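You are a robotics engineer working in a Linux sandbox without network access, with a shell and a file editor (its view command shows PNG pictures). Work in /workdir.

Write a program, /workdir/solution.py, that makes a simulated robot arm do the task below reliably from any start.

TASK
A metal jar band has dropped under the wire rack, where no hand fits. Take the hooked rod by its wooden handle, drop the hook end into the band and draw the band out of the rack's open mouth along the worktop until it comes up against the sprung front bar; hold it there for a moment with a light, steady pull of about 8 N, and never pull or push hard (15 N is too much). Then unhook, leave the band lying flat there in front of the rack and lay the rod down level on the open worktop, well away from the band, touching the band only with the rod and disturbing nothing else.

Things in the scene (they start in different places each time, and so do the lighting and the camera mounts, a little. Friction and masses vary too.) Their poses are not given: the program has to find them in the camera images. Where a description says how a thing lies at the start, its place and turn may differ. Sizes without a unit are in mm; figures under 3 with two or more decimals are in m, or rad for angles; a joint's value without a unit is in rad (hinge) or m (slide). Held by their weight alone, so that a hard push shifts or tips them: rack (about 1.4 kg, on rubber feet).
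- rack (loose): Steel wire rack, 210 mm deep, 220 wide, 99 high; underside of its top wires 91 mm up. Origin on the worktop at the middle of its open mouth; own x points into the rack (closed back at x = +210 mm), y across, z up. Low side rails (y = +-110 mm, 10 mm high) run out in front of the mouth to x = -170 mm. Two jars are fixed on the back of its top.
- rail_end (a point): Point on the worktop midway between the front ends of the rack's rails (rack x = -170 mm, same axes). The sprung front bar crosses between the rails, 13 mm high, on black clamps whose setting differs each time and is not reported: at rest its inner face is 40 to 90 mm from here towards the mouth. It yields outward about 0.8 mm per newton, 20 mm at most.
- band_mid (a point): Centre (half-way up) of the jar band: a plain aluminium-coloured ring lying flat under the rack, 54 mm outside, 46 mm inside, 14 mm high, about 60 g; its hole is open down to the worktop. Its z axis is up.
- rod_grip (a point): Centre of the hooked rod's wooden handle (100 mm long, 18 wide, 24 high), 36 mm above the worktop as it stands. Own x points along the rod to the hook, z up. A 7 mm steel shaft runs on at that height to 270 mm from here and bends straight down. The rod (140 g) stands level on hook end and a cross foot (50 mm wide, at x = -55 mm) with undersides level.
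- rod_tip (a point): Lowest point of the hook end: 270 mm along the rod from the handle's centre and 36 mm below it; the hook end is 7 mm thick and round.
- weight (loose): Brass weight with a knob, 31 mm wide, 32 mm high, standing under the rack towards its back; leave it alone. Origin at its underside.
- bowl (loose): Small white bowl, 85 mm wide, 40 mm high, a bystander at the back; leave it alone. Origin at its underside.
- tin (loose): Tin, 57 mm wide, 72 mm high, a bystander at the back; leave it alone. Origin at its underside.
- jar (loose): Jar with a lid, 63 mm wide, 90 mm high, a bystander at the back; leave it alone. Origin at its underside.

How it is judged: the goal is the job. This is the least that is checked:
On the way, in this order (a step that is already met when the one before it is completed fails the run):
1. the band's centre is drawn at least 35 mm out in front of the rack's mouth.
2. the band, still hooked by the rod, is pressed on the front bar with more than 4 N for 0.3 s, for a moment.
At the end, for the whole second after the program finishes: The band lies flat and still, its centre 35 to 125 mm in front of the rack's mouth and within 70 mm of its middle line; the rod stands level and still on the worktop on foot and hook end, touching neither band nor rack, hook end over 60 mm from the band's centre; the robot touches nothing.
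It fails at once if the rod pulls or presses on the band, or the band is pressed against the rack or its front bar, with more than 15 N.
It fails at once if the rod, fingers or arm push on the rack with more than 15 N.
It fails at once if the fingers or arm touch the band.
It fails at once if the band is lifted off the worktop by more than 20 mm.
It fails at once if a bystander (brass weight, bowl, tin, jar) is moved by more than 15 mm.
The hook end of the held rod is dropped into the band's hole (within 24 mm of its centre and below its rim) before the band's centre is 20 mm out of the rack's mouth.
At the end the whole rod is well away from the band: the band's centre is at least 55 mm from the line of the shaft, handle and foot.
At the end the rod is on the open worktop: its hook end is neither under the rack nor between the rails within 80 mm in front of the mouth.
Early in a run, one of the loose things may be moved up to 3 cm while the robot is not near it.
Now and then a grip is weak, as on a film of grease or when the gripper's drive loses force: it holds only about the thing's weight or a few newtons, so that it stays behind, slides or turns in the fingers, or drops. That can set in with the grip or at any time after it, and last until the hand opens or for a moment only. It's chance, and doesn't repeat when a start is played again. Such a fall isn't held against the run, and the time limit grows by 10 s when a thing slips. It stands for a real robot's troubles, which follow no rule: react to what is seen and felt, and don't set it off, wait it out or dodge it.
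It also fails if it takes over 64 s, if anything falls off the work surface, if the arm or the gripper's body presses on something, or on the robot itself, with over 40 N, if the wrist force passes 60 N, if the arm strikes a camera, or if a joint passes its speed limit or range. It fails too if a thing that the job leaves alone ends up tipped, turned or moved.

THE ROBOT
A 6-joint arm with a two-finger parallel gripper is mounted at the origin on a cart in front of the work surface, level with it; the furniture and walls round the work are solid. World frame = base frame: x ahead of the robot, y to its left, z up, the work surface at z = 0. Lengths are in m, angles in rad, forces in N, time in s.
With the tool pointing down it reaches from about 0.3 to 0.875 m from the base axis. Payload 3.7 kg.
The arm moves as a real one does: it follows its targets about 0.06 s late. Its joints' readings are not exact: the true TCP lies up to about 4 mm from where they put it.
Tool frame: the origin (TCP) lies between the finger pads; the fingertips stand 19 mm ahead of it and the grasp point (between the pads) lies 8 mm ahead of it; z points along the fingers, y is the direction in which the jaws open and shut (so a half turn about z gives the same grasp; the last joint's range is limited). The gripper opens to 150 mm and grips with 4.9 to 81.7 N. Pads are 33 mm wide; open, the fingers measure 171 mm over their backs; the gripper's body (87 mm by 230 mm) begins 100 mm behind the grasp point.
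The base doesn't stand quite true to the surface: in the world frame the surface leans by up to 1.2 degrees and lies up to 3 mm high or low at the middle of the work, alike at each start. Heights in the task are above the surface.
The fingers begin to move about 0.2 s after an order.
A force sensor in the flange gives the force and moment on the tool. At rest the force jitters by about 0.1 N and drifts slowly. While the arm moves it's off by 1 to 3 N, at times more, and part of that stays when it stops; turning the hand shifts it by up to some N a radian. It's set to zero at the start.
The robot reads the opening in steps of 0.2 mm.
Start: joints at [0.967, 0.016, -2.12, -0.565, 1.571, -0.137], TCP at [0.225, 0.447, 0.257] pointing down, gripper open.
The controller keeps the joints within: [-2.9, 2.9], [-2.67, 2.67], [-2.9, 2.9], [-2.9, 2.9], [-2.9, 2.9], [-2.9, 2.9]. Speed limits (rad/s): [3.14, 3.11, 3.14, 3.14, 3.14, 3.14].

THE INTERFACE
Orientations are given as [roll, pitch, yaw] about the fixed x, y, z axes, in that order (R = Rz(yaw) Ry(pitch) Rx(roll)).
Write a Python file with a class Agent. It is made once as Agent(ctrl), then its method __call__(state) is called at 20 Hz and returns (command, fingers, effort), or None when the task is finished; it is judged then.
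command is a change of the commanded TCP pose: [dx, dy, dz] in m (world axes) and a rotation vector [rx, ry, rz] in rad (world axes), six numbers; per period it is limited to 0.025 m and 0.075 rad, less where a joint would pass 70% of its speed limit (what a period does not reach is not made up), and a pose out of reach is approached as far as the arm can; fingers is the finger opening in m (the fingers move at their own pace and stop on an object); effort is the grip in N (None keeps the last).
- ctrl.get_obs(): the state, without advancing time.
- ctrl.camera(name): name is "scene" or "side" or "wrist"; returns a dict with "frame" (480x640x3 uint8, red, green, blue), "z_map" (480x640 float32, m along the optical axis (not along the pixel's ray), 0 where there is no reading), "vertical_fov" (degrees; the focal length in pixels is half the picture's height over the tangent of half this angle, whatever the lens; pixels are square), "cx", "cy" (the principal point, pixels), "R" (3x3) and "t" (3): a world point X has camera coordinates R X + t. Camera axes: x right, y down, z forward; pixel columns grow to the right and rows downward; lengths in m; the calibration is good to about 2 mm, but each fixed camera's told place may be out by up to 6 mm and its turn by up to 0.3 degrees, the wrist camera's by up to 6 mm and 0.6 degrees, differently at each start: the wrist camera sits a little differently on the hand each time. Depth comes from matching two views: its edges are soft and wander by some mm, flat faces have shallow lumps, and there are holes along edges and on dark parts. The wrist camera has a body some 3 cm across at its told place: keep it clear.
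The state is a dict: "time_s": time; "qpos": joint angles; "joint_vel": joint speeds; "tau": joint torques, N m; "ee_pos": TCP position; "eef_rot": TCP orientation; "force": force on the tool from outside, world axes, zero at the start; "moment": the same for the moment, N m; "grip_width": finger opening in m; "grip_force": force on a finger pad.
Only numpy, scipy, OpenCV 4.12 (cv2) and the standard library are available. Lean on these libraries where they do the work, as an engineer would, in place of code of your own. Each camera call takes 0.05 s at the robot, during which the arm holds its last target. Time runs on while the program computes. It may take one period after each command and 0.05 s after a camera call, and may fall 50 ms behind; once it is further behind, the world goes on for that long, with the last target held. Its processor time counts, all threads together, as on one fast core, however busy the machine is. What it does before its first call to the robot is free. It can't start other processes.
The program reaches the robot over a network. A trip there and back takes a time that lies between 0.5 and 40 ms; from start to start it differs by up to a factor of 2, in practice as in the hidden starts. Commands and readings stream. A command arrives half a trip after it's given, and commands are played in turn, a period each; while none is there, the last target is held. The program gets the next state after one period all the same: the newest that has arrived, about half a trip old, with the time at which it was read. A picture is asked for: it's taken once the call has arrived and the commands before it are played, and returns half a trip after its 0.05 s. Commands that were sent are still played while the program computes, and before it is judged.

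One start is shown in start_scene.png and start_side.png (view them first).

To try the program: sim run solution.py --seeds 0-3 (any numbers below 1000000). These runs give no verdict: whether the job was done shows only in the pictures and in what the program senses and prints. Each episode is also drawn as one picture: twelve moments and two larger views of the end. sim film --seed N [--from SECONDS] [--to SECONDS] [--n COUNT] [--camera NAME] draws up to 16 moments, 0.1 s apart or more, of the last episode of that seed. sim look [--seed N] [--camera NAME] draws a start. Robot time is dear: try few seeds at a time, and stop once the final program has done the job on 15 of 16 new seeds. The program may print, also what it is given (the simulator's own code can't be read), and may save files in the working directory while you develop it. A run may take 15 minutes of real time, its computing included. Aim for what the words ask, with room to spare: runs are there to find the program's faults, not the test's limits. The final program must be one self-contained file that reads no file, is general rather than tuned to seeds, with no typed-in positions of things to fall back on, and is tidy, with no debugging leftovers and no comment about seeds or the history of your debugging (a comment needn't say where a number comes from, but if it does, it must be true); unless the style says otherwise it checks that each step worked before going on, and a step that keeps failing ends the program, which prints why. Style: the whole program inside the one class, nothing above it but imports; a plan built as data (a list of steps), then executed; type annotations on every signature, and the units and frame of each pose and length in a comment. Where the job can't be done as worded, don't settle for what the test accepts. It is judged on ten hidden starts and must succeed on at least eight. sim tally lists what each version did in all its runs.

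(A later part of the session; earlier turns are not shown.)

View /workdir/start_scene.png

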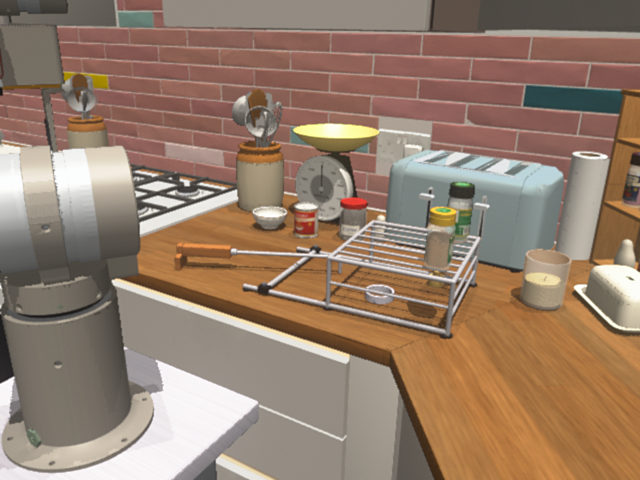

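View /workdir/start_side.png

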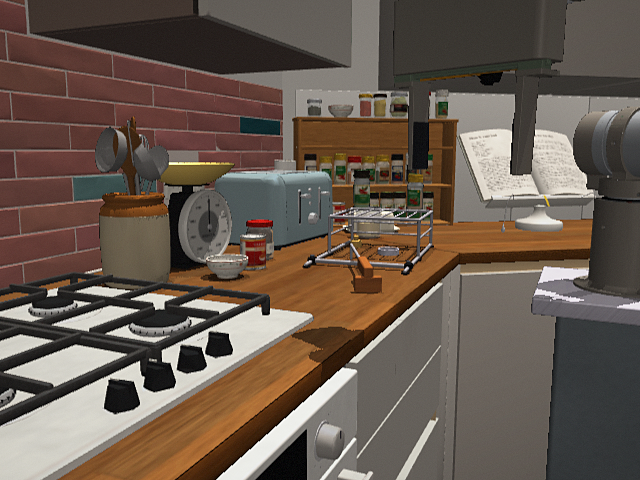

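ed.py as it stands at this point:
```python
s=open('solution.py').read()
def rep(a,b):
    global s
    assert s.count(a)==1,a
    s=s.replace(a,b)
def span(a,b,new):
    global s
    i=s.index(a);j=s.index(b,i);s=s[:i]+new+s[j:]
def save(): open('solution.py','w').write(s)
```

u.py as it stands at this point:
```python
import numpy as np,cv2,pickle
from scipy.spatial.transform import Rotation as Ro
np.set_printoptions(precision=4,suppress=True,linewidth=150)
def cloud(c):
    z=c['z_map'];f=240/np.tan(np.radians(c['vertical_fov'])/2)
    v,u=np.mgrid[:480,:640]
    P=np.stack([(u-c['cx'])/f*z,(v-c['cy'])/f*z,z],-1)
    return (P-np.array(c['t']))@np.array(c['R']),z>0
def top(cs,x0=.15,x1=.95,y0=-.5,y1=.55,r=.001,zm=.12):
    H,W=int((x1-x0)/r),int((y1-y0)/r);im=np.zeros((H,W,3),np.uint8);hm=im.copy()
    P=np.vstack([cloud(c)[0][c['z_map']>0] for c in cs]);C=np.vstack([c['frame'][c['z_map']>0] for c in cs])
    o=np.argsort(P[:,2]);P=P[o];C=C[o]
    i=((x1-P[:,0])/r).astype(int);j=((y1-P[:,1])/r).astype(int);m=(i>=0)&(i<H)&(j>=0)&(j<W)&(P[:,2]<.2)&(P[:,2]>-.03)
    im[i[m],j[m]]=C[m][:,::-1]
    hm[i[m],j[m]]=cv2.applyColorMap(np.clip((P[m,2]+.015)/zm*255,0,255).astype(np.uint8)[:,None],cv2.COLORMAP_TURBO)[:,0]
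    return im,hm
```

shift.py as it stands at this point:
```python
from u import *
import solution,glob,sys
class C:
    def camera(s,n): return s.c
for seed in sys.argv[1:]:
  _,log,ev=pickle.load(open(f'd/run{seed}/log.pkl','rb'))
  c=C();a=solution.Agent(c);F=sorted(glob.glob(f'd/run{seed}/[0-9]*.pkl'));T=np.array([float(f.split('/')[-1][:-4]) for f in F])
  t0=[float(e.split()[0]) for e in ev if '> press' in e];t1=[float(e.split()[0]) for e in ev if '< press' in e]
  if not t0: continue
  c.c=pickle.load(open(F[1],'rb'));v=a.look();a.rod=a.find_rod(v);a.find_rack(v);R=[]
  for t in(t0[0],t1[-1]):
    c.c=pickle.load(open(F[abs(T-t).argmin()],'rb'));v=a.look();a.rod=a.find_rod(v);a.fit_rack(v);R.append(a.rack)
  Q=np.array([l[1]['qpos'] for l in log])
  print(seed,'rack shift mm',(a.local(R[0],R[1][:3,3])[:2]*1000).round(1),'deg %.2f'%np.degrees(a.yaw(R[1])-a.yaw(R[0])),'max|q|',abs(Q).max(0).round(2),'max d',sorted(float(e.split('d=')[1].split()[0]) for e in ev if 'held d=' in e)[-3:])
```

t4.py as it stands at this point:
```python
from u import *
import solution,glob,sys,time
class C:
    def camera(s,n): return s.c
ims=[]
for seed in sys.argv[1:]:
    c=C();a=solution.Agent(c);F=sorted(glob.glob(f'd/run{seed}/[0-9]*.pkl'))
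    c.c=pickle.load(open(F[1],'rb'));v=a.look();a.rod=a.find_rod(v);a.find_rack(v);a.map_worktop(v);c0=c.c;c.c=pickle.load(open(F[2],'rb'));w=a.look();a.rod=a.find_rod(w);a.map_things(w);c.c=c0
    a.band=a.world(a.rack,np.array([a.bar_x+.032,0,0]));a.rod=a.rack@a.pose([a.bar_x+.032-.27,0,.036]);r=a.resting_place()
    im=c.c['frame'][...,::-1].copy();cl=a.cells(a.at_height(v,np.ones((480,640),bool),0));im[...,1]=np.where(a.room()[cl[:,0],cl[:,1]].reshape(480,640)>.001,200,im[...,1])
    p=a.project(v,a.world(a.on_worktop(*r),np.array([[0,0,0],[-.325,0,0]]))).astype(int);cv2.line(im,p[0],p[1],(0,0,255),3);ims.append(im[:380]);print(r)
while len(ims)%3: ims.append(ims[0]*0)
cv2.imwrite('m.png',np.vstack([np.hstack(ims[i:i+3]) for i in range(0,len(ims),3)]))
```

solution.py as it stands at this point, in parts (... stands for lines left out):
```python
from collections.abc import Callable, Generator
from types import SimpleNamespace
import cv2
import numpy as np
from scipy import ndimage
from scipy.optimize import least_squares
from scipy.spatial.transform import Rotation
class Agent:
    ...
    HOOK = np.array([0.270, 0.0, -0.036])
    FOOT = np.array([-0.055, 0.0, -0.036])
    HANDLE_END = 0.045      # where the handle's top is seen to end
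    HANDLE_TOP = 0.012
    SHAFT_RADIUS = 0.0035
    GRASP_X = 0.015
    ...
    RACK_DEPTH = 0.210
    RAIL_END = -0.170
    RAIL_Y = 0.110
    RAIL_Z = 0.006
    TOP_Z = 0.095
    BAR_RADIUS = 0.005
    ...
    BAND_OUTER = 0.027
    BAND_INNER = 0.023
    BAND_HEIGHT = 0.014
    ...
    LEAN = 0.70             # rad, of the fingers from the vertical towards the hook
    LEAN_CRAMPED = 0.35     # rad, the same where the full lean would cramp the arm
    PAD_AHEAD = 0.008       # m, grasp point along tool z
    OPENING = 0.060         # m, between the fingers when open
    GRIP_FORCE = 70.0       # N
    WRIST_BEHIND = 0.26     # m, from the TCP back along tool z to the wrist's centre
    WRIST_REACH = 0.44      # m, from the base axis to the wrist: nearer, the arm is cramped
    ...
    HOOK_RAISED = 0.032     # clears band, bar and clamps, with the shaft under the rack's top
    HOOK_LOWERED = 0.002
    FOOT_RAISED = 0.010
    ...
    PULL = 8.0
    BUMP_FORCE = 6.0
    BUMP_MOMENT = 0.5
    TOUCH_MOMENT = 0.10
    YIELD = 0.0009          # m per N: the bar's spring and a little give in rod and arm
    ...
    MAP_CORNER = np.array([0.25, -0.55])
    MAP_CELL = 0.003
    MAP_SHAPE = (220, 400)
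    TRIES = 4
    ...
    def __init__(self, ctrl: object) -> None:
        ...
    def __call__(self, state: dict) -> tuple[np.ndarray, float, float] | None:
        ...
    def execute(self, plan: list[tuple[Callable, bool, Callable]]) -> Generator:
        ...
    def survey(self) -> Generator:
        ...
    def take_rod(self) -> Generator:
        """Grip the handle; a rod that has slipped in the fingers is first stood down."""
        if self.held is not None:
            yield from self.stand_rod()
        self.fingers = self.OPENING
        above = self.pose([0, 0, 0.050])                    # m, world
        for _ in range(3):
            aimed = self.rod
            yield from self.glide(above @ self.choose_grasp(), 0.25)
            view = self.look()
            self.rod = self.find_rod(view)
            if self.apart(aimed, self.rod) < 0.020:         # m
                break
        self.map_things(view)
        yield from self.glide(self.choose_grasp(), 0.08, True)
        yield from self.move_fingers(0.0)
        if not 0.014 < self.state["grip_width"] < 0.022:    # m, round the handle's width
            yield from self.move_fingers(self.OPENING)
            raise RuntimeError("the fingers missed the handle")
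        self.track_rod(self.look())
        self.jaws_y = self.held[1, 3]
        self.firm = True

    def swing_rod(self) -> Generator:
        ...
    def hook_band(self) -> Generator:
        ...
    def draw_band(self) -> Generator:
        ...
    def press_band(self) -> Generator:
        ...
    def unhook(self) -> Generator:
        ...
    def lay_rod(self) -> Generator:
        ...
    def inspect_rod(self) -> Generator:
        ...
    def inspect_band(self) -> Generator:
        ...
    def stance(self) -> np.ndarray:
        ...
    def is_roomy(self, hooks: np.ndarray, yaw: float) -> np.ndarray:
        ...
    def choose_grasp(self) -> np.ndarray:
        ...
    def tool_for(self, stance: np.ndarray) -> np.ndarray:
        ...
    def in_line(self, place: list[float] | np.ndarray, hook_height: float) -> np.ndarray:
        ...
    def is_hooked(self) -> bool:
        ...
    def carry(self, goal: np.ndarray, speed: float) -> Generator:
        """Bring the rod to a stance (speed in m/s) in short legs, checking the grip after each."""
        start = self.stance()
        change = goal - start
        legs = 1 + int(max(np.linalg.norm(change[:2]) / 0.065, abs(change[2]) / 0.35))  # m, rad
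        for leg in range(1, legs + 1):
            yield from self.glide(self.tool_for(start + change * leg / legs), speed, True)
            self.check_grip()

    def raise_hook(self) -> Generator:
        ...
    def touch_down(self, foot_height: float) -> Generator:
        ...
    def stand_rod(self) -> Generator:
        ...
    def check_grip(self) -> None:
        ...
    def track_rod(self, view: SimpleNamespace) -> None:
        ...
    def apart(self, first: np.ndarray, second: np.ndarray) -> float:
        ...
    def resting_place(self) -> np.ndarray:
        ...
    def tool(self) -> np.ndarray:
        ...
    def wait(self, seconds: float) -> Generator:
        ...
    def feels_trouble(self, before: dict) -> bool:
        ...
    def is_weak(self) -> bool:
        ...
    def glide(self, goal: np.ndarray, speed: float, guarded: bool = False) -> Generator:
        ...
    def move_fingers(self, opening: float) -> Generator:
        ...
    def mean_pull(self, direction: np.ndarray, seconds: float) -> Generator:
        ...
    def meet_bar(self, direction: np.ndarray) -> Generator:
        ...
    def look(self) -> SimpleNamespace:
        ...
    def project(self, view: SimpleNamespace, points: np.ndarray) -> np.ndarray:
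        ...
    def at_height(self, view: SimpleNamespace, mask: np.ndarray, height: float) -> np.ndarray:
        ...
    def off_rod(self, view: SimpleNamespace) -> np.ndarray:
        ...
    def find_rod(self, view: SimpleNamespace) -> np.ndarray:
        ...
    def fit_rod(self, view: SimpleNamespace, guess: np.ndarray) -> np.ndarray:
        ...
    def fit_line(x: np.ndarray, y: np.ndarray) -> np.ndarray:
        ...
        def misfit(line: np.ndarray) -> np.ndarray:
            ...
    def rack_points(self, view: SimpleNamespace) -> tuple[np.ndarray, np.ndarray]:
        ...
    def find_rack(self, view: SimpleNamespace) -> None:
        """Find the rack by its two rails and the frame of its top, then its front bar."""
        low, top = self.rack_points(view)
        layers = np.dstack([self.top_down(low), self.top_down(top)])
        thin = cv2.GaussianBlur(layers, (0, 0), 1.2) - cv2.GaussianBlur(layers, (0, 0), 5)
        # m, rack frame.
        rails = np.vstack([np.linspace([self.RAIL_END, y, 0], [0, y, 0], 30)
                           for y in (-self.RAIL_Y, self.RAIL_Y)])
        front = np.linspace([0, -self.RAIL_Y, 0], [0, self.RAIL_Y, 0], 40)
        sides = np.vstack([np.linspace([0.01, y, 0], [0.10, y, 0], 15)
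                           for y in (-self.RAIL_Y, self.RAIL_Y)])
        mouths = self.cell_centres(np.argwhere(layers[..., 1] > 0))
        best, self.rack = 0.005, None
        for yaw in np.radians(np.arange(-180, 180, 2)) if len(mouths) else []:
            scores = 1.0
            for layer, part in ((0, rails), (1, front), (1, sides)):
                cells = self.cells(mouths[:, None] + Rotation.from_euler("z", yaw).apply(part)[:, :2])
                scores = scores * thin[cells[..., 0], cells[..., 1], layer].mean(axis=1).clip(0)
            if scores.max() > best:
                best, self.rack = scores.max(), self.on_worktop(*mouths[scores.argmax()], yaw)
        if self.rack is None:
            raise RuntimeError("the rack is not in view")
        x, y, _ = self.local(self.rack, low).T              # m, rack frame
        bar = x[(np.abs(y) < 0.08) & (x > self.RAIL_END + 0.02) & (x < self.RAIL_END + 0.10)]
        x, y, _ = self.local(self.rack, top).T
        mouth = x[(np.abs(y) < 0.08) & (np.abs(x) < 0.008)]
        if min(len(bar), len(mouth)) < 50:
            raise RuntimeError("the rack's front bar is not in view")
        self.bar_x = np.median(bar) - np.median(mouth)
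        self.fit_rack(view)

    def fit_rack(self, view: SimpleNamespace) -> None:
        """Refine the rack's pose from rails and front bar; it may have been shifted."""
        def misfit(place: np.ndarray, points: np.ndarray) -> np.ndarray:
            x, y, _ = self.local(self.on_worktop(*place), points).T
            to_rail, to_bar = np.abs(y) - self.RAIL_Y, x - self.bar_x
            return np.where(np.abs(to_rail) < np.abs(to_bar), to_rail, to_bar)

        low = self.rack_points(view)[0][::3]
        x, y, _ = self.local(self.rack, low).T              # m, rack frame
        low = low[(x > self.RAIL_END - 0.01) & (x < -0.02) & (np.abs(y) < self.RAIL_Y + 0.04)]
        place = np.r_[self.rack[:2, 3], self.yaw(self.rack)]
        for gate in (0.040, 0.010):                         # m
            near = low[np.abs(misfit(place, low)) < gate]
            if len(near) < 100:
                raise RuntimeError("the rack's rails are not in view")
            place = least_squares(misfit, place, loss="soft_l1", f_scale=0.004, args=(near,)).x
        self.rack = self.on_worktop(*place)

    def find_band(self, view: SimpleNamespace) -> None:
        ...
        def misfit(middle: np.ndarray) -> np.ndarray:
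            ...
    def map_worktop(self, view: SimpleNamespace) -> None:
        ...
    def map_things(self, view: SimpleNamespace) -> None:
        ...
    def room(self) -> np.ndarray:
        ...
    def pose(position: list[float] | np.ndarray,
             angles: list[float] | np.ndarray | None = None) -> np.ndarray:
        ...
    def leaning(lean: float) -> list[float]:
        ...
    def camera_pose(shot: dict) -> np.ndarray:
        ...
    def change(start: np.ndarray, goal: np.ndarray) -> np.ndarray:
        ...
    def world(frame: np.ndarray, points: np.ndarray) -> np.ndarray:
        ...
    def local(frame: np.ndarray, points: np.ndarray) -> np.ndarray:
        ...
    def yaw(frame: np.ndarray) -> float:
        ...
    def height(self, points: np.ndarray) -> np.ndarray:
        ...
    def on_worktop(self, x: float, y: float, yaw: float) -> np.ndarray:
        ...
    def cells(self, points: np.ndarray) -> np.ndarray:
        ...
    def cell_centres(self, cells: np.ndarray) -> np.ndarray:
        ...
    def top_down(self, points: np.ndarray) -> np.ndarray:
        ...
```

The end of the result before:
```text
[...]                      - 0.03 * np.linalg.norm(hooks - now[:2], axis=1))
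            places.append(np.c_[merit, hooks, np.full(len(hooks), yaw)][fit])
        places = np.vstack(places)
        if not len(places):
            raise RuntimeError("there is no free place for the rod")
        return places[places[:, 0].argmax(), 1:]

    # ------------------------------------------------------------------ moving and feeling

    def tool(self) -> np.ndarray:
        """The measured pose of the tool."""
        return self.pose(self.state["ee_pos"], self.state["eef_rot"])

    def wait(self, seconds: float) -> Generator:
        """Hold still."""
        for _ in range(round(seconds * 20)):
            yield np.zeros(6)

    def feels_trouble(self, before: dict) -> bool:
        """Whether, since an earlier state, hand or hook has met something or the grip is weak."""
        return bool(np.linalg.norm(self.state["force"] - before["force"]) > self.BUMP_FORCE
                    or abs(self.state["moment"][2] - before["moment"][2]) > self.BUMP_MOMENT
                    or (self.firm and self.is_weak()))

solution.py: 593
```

```bash
cd /workdir; python3 - <<'E'
from ed import *
span("        for _ in range(3):\n            aimed","        yield from self.move_fingers(0.0)",'''        grasp = self.choose_grasp()
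        for _ in range(3):
            yield from self.glide(above @ grasp, 0.25)
            view = self.look()
            self.rod = self.find_rod(view)
            aimed, grasp = grasp, self.choose_grasp()
            shift, turn = np.linalg.norm(self.change(aimed, grasp).reshape(2, 3), axis=1)
            if shift < 0.015 and turn < 0.1:                # m, rad
                break
        self.map_things(view)
        yield from self.glide(grasp, 0.08, guarded=True)
''')
rep("            yield from self.glide(self.tool_for(start + change * leg / legs), speed, True)","            yield from self.glide(self.tool_for(start + change * leg / legs), speed, guarded=True)")
rep('''                cells = self.cells(mouths[:, None] + Rotation.from_euler("z", yaw).apply(part)[:, :2])
''','''                turned = Rotation.from_euler("z", yaw).apply(part)
                cells = self.cells(mouths[:, None] + turned[:, :2])
''')
save()
E
cat > t5.py <<'E'
from u import *
import solution,glob,sys
class C:
    def camera(s,n): return s.c
for seed in (0,2,3,4,5,6,7,8):
  _,log,ev=pickle.load(open(f'd/run{seed}/log.pkl','rb'))
  c=C();a=solution.Agent(c);F=sorted(glob.glob(f'd/run{seed}/[0-9]*.pkl'));T=np.array([float(f.split('/')[-1][:-4]) for f in F])
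  t=[float(e.split()[0]) for e in ev if ' band [' in e and abs(float(e.split('hook [')[1].split()[0])+.07)<.012][0]
  c.c=pickle.load(open(F[1],'rb'));v=a.look();a.rod=a.find_rod(v);a.find_rack(v)
  c.c=pickle.load(open(F[abs(T-t).argmin()],'rb'));v=a.look();a.rod=a.find_rod(v);a.fit_rack(v);R=a.rack;e=[]
  for k in range(8):
    a.rack=R@a.pose([.036*np.cos(k*.785),.036*np.sin(k*.785),0],[0,0,.05*(-1)**k]);a.fit_rack(v);e.append(np.linalg.norm(a.rack[:2,3]-R[:2,3])*1000)
  print(seed,np.round(e,1))
E
python3 t5.py
```

```text
0 [0.3 0.2 0.1 0.  0.7 0.1 1.1 0.2]
2 [0.3 0.1 0.  0.1 0.7 0.  1.  0.1]
3 [  0.2 279.7   0.    0.    0.1   0.    2.9   0. ]
4 [0.7 0.2 0.2 0.1 0.7 0.2 0.8 0.2]
5 [0.5 0.4 0.2 0.1 0.6 0.1 1.  0.4]
6 [0.8 0.2 0.2 0.  0.8 0.  1.2 0.2]
7 [0.4 0.  0.1 0.1 0.5 0.1 0.9 0.1]
8 [0.6 0.2 0.1 0.  0.6 0.1 1.2 0.3]
```

```bash
cd /workdir; python3 - <<'E'
from ed import *
span("        low = self.rack_points(view)[0][::3]","            if len(near) < 100:",'''        def support(place: np.ndarray, gate: float) -> np.ndarray:
            x, y, _ = self.local(self.on_worktop(*place), low).T            # m, rack frame
            front = (x > self.RAIL_END) & (x < -0.02) & (np.abs(y) < self.RAIL_Y + gate)
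            return low[front & (np.abs(misfit(place, low)) < gate)]

        low = self.rack_points(view)[0][::3]
        # A place is the mouth's x and y (m) and the rack's yaw (rad), world.
        places = [np.r_[self.rack[:2, 3] + shift, self.yaw(self.rack)]
                  for shift in 0.008 * np.mgrid[-5:6, -5:6].reshape(2, -1).T]
        place = places[np.argmax([len(support(place, 0.007)) for place in places])]
        for gate in (0.016, 0.010):                         # m
            near = support(place, gate)
''')
rep("            x, y, _ = self.local(self.on_worktop(*place), points).T\n","            x, y, _ = self.local(self.on_worktop(*place), points).T         # m, rack frame\n")
save()
E
python3 t5.py && sim run solution.py --seeds 100-105
```

```text
0 [0. 0. 0. 0. 0. 0. 0. 0.]
2 [0. 0. 0. 0. 0. 0. 0. 0.]
3 [0. 0. 0. 0. 0. 0. 0. 0.]
4 [0. 0. 0. 0. 0. 0. 0. 0.]
5 [0. 0. 0. 0. 0. 0. 0. 0.]
6 [0. 0. 0. 0. 0. 0. 0. 0.]
7 [0. 0. 0. 0. 0. 0. 0. 0.]
8 [0. 0. 0. 0. 0. 0. 0. 0.]
seed 100: ran (40.84 s, 0.31 s of it while the program computed)
  peaks (forces smoothed over 0.04 s; joint_speed as a share of its limit): {'wrist_N': 7.74, 'joint_speed': 0.69}
  printed:
    Held the band on the bar with 6.5 N.
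    Done: the band is out and the rod is laid down.
seed 101: ran (36.05 s, 0.24 s of it while the program computed)
  peaks (forces smoothed over 0.04 s; joint_speed as a share of its limit): {'wrist_N': 6.84, 'joint_speed': 0.39}
  printed:
    Held the band on the bar with 5.9 N.
    Done: the band is out and the rod is laid down.
seed 102: ran (36.52 s, 0.36 s of it while the program computed)
  peaks (forces smoothed over 0.04 s; joint_speed as a share of its limit): {'wrist_N': 7.52, 'joint_speed': 0.57}
  printed:
    Held the band on the bar with 6.4 N.
    Done: the band is out and the rod is laid down.
seed 103: ran (36.73 s, 0.23 s of it while the program computed)
  peaks (forces smoothed over 0.04 s; joint_speed as a share of its limit): {'wrist_N': 7.45, 'joint_speed': 0.57}
  printed:
    Held the band on the bar with 5.9 N.
    Done: the band is out and the rod is laid down.
seed 104: ran (36.03 s, 0.25 s of it while the program computed)
  peaks (forces smoothed over 0.04 s; joint_speed as a share of its limit): {'wrist_N': 7.13, 'joint_speed': 0.55}
  printed:
    Held the band on the bar with 5.9 N.
    Done: the band is out and the rod is laid down.
seed 105: ran (36.66 s, 0.26 s of it while the program computed)
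  peaks (forces smoothed over 0.04 s; joint_speed as a share of its limit): {'wrist_N': 6.99, 'joint_speed': 0.4}
  printed:
    Held the band on the bar with 6.0 N.
    Done: the band is out and the rod is laid down.
seed 100 drawn, picture: /workdir/pics/film_31_100.png
seed 101 drawn, picture: /workdir/pics/film_31_101.png
seed 102 drawn, picture: /workdir/pics/film_31_102.png
seed 103 drawn, picture: /workdir/pics/film_31_103.png
seed 104 drawn, picture: /workdir/pics/film_31_104.png
seed 105 drawn, picture: /workdir/pics/film_31_105.png
6 run
```

```bash
cd /workdir; cat > ends.py <<'E'
from u import *
import sys,glob,os
ims=[]
for s in sys.argv[1:]:
    im=cv2.imread(max(glob.glob(f'pics/film_*_{s}.png'),key=os.path.getmtime))[675:];im=cv2.resize(im,None,fx=.8,fy=.8,interpolation=cv2.INTER_AREA);cv2.putText(im,s,(20,330),0,1,(255,255,255),2);ims.append(im)
if len(ims)%2: ims.append(ims[0]*0)
cv2.imwrite('m.png',np.vstack([np.hstack(ims[i:i+2]) for i in range(0,len(ims),2)]))
E
python3 ends.py 100 101 102 103 104 105
```

View /workdir/m.png

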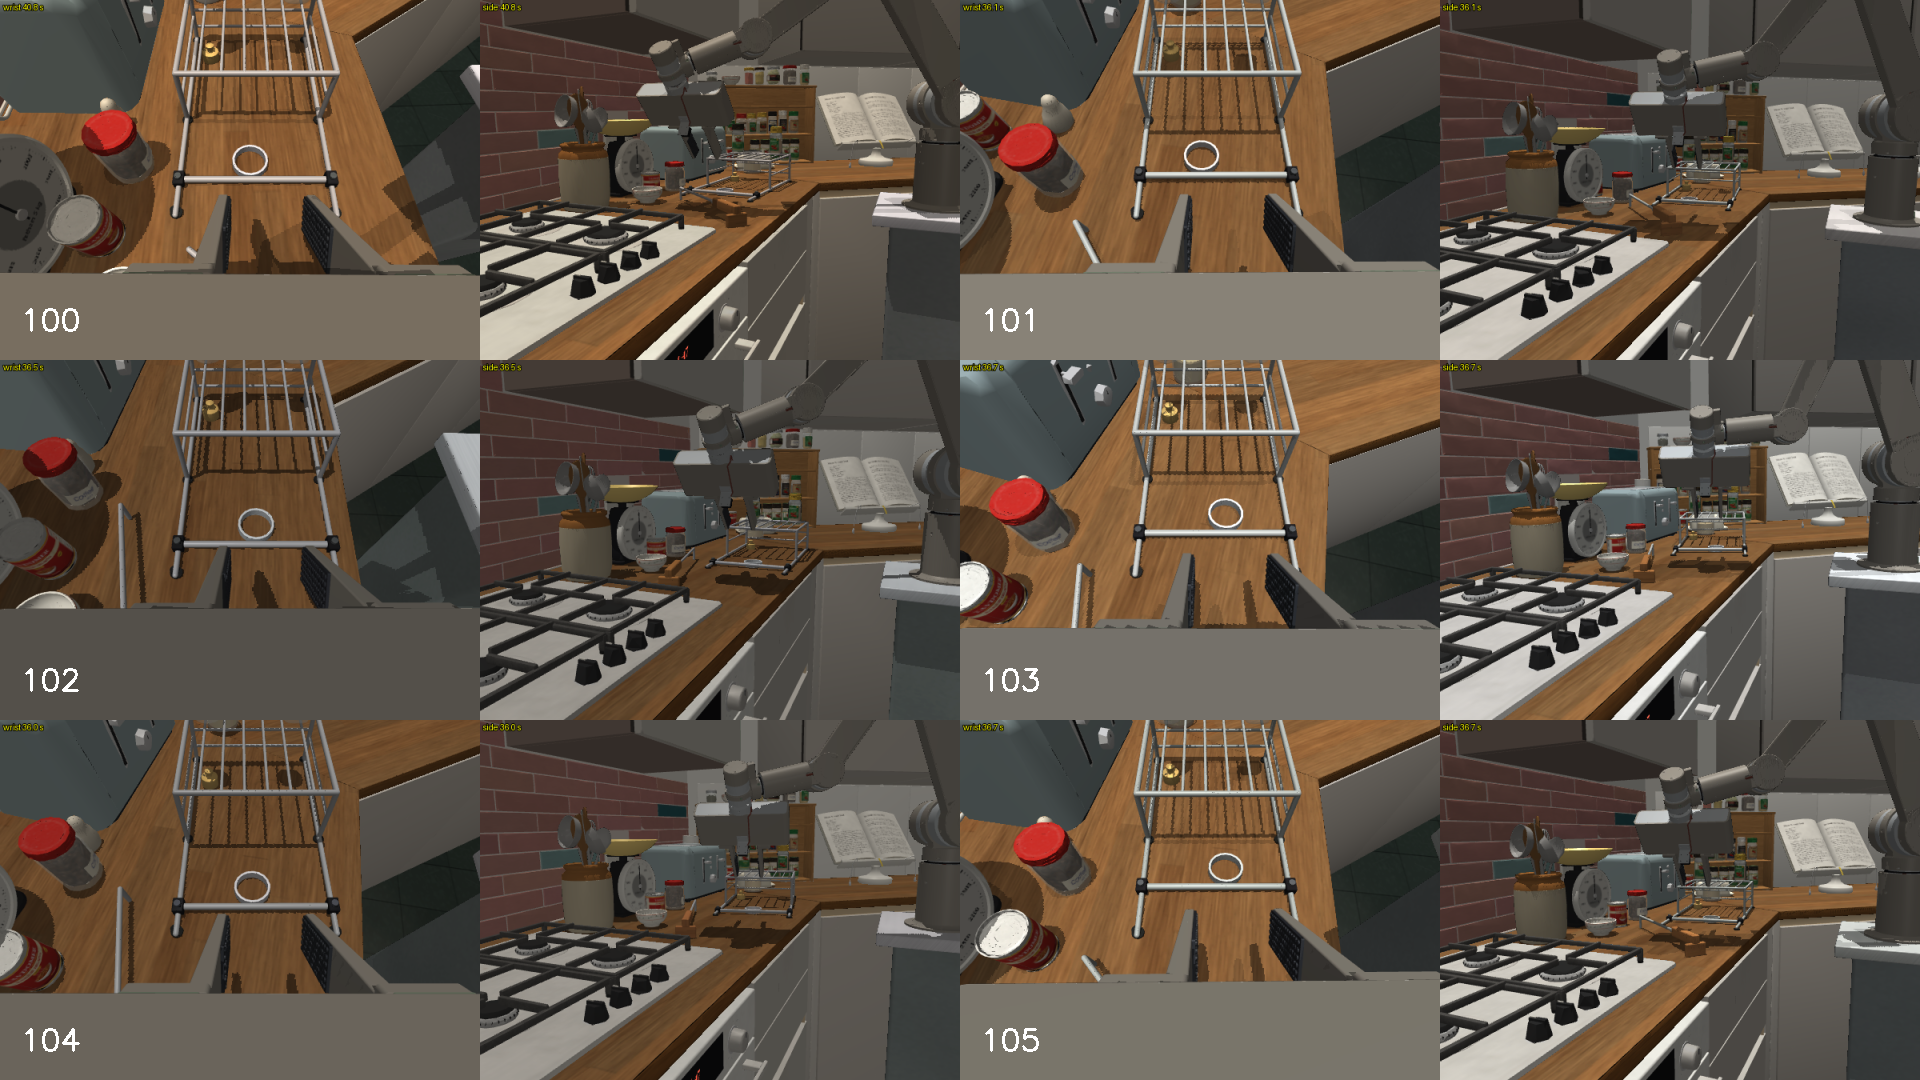

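```bash
cd /workdir; sim run solution.py --seeds 106-110 | grep -v drawn; sim run solution.py --seeds 111-115 | grep -v drawn; python3 ends.py $(seq 106 115)
```

View /workdir/m.png

```text
seed 106: ran (37.05 s, 0.23 s of it while the program computed)
  peaks (forces smoothed over 0.04 s; joint_speed as a share of its limit): {'wrist_N': 7.09, 'joint_speed': 0.44}
  printed:
    Held the band on the bar with 6.4 N.
    Done: the band is out and the rod is laid down.
seed 107: ran (35.28 s, 0.28 s of it while the program computed)
  peaks (forces smoothed over 0.04 s; joint_speed as a share of its limit): {'wrist_N': 6.43, 'joint_speed': 0.36}
  printed:
    Held the band on the bar with 5.9 N.
    Done: the band is out and the rod is laid down.
seed 108: ran (36.65 s, 0.26 s of it while the program computed)
  peaks (forces smoothed over 0.04 s; joint_speed as a share of its limit): {'wrist_N': 8.22, 'joint_speed': 0.37}
  printed:
    Held the band on the bar with 7.7 N.
    Done: the band is out and the rod is laid down.
seed 109: ran (36.74 s, 0.27 s of it while the program computed)
  peaks (forces smoothed over 0.04 s; joint_speed as a share of its limit): {'wrist_N': 7.99, 'joint_speed': 0.32}
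  printed:
    Held the band on the bar with 7.8 N.
    Done: the band is out and the rod is laid down.
seed 110: ran (46.16 s, 0.23 s of it while the program computed)
  peaks (forces smoothed over 0.04 s; joint_speed as a share of its limit): {'wrist_N': 7.0, 'joint_speed': 0.35}
  printed:
    7.6 s, hook_band: the grip has lost its force
    Held the band on the bar with 5.5 N.
    36.5 s, inspect_rod: the rod's shaft is not in view
    Done: the band is out and the rod is laid down.
5 run
seed 111: ran (35.23 s, 0.24 s of it while the program computed)
  peaks (forces smoothed over 0.04 s; joint_speed as a share of its limit): {'wrist_N': 8.13, 'joint_speed': 0.33}
  printed:
    Held the band on the bar with 6.7 N.
    Done: the band is out and the rod is laid down.
seed 112: ran (38.52 s, 0.42 s of it while the program computed)
  peaks (forces smoothed over 0.04 s; joint_speed as a share of its limit): {'wrist_N': 7.95, 'joint_speed': 0.32}
  printed:
    Held the band on the bar with 6.8 N.
    Done: the band is out and the rod is laid down.
seed 113: ran (35.33 s, 0.23 s of it while the program computed)
  peaks (forces smoothed over 0.04 s; joint_speed as a share of its limit): {'wrist_N': 7.93, 'joint_speed': 0.58}
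  printed:
    Held the band on the bar with 6.3 N.
    Done: the band is out and the rod is laid down.
seed 114: ran (43.69 s, 0.24 s of it while the program computed)
  peaks (forces smoothed over 0.04 s; joint_speed as a share of its limit): {'wrist_N': 8.16, 'joint_speed': 0.7}
  printed:
    Held the band on the bar with 7.9 N.
    Done: the band is out and the rod is laid down.
seed 115: ran (37.36 s, 0.29 s of it while the program computed)
  peaks (forces smoothed over 0.04 s; joint_speed as a share of its limit): {'wrist_N': 8.17, 'joint_speed': 0.4}
  printed:
    Held the band on the bar with 7.9 N.
    Done: the band is out and the rod is laid down.
5 run
```

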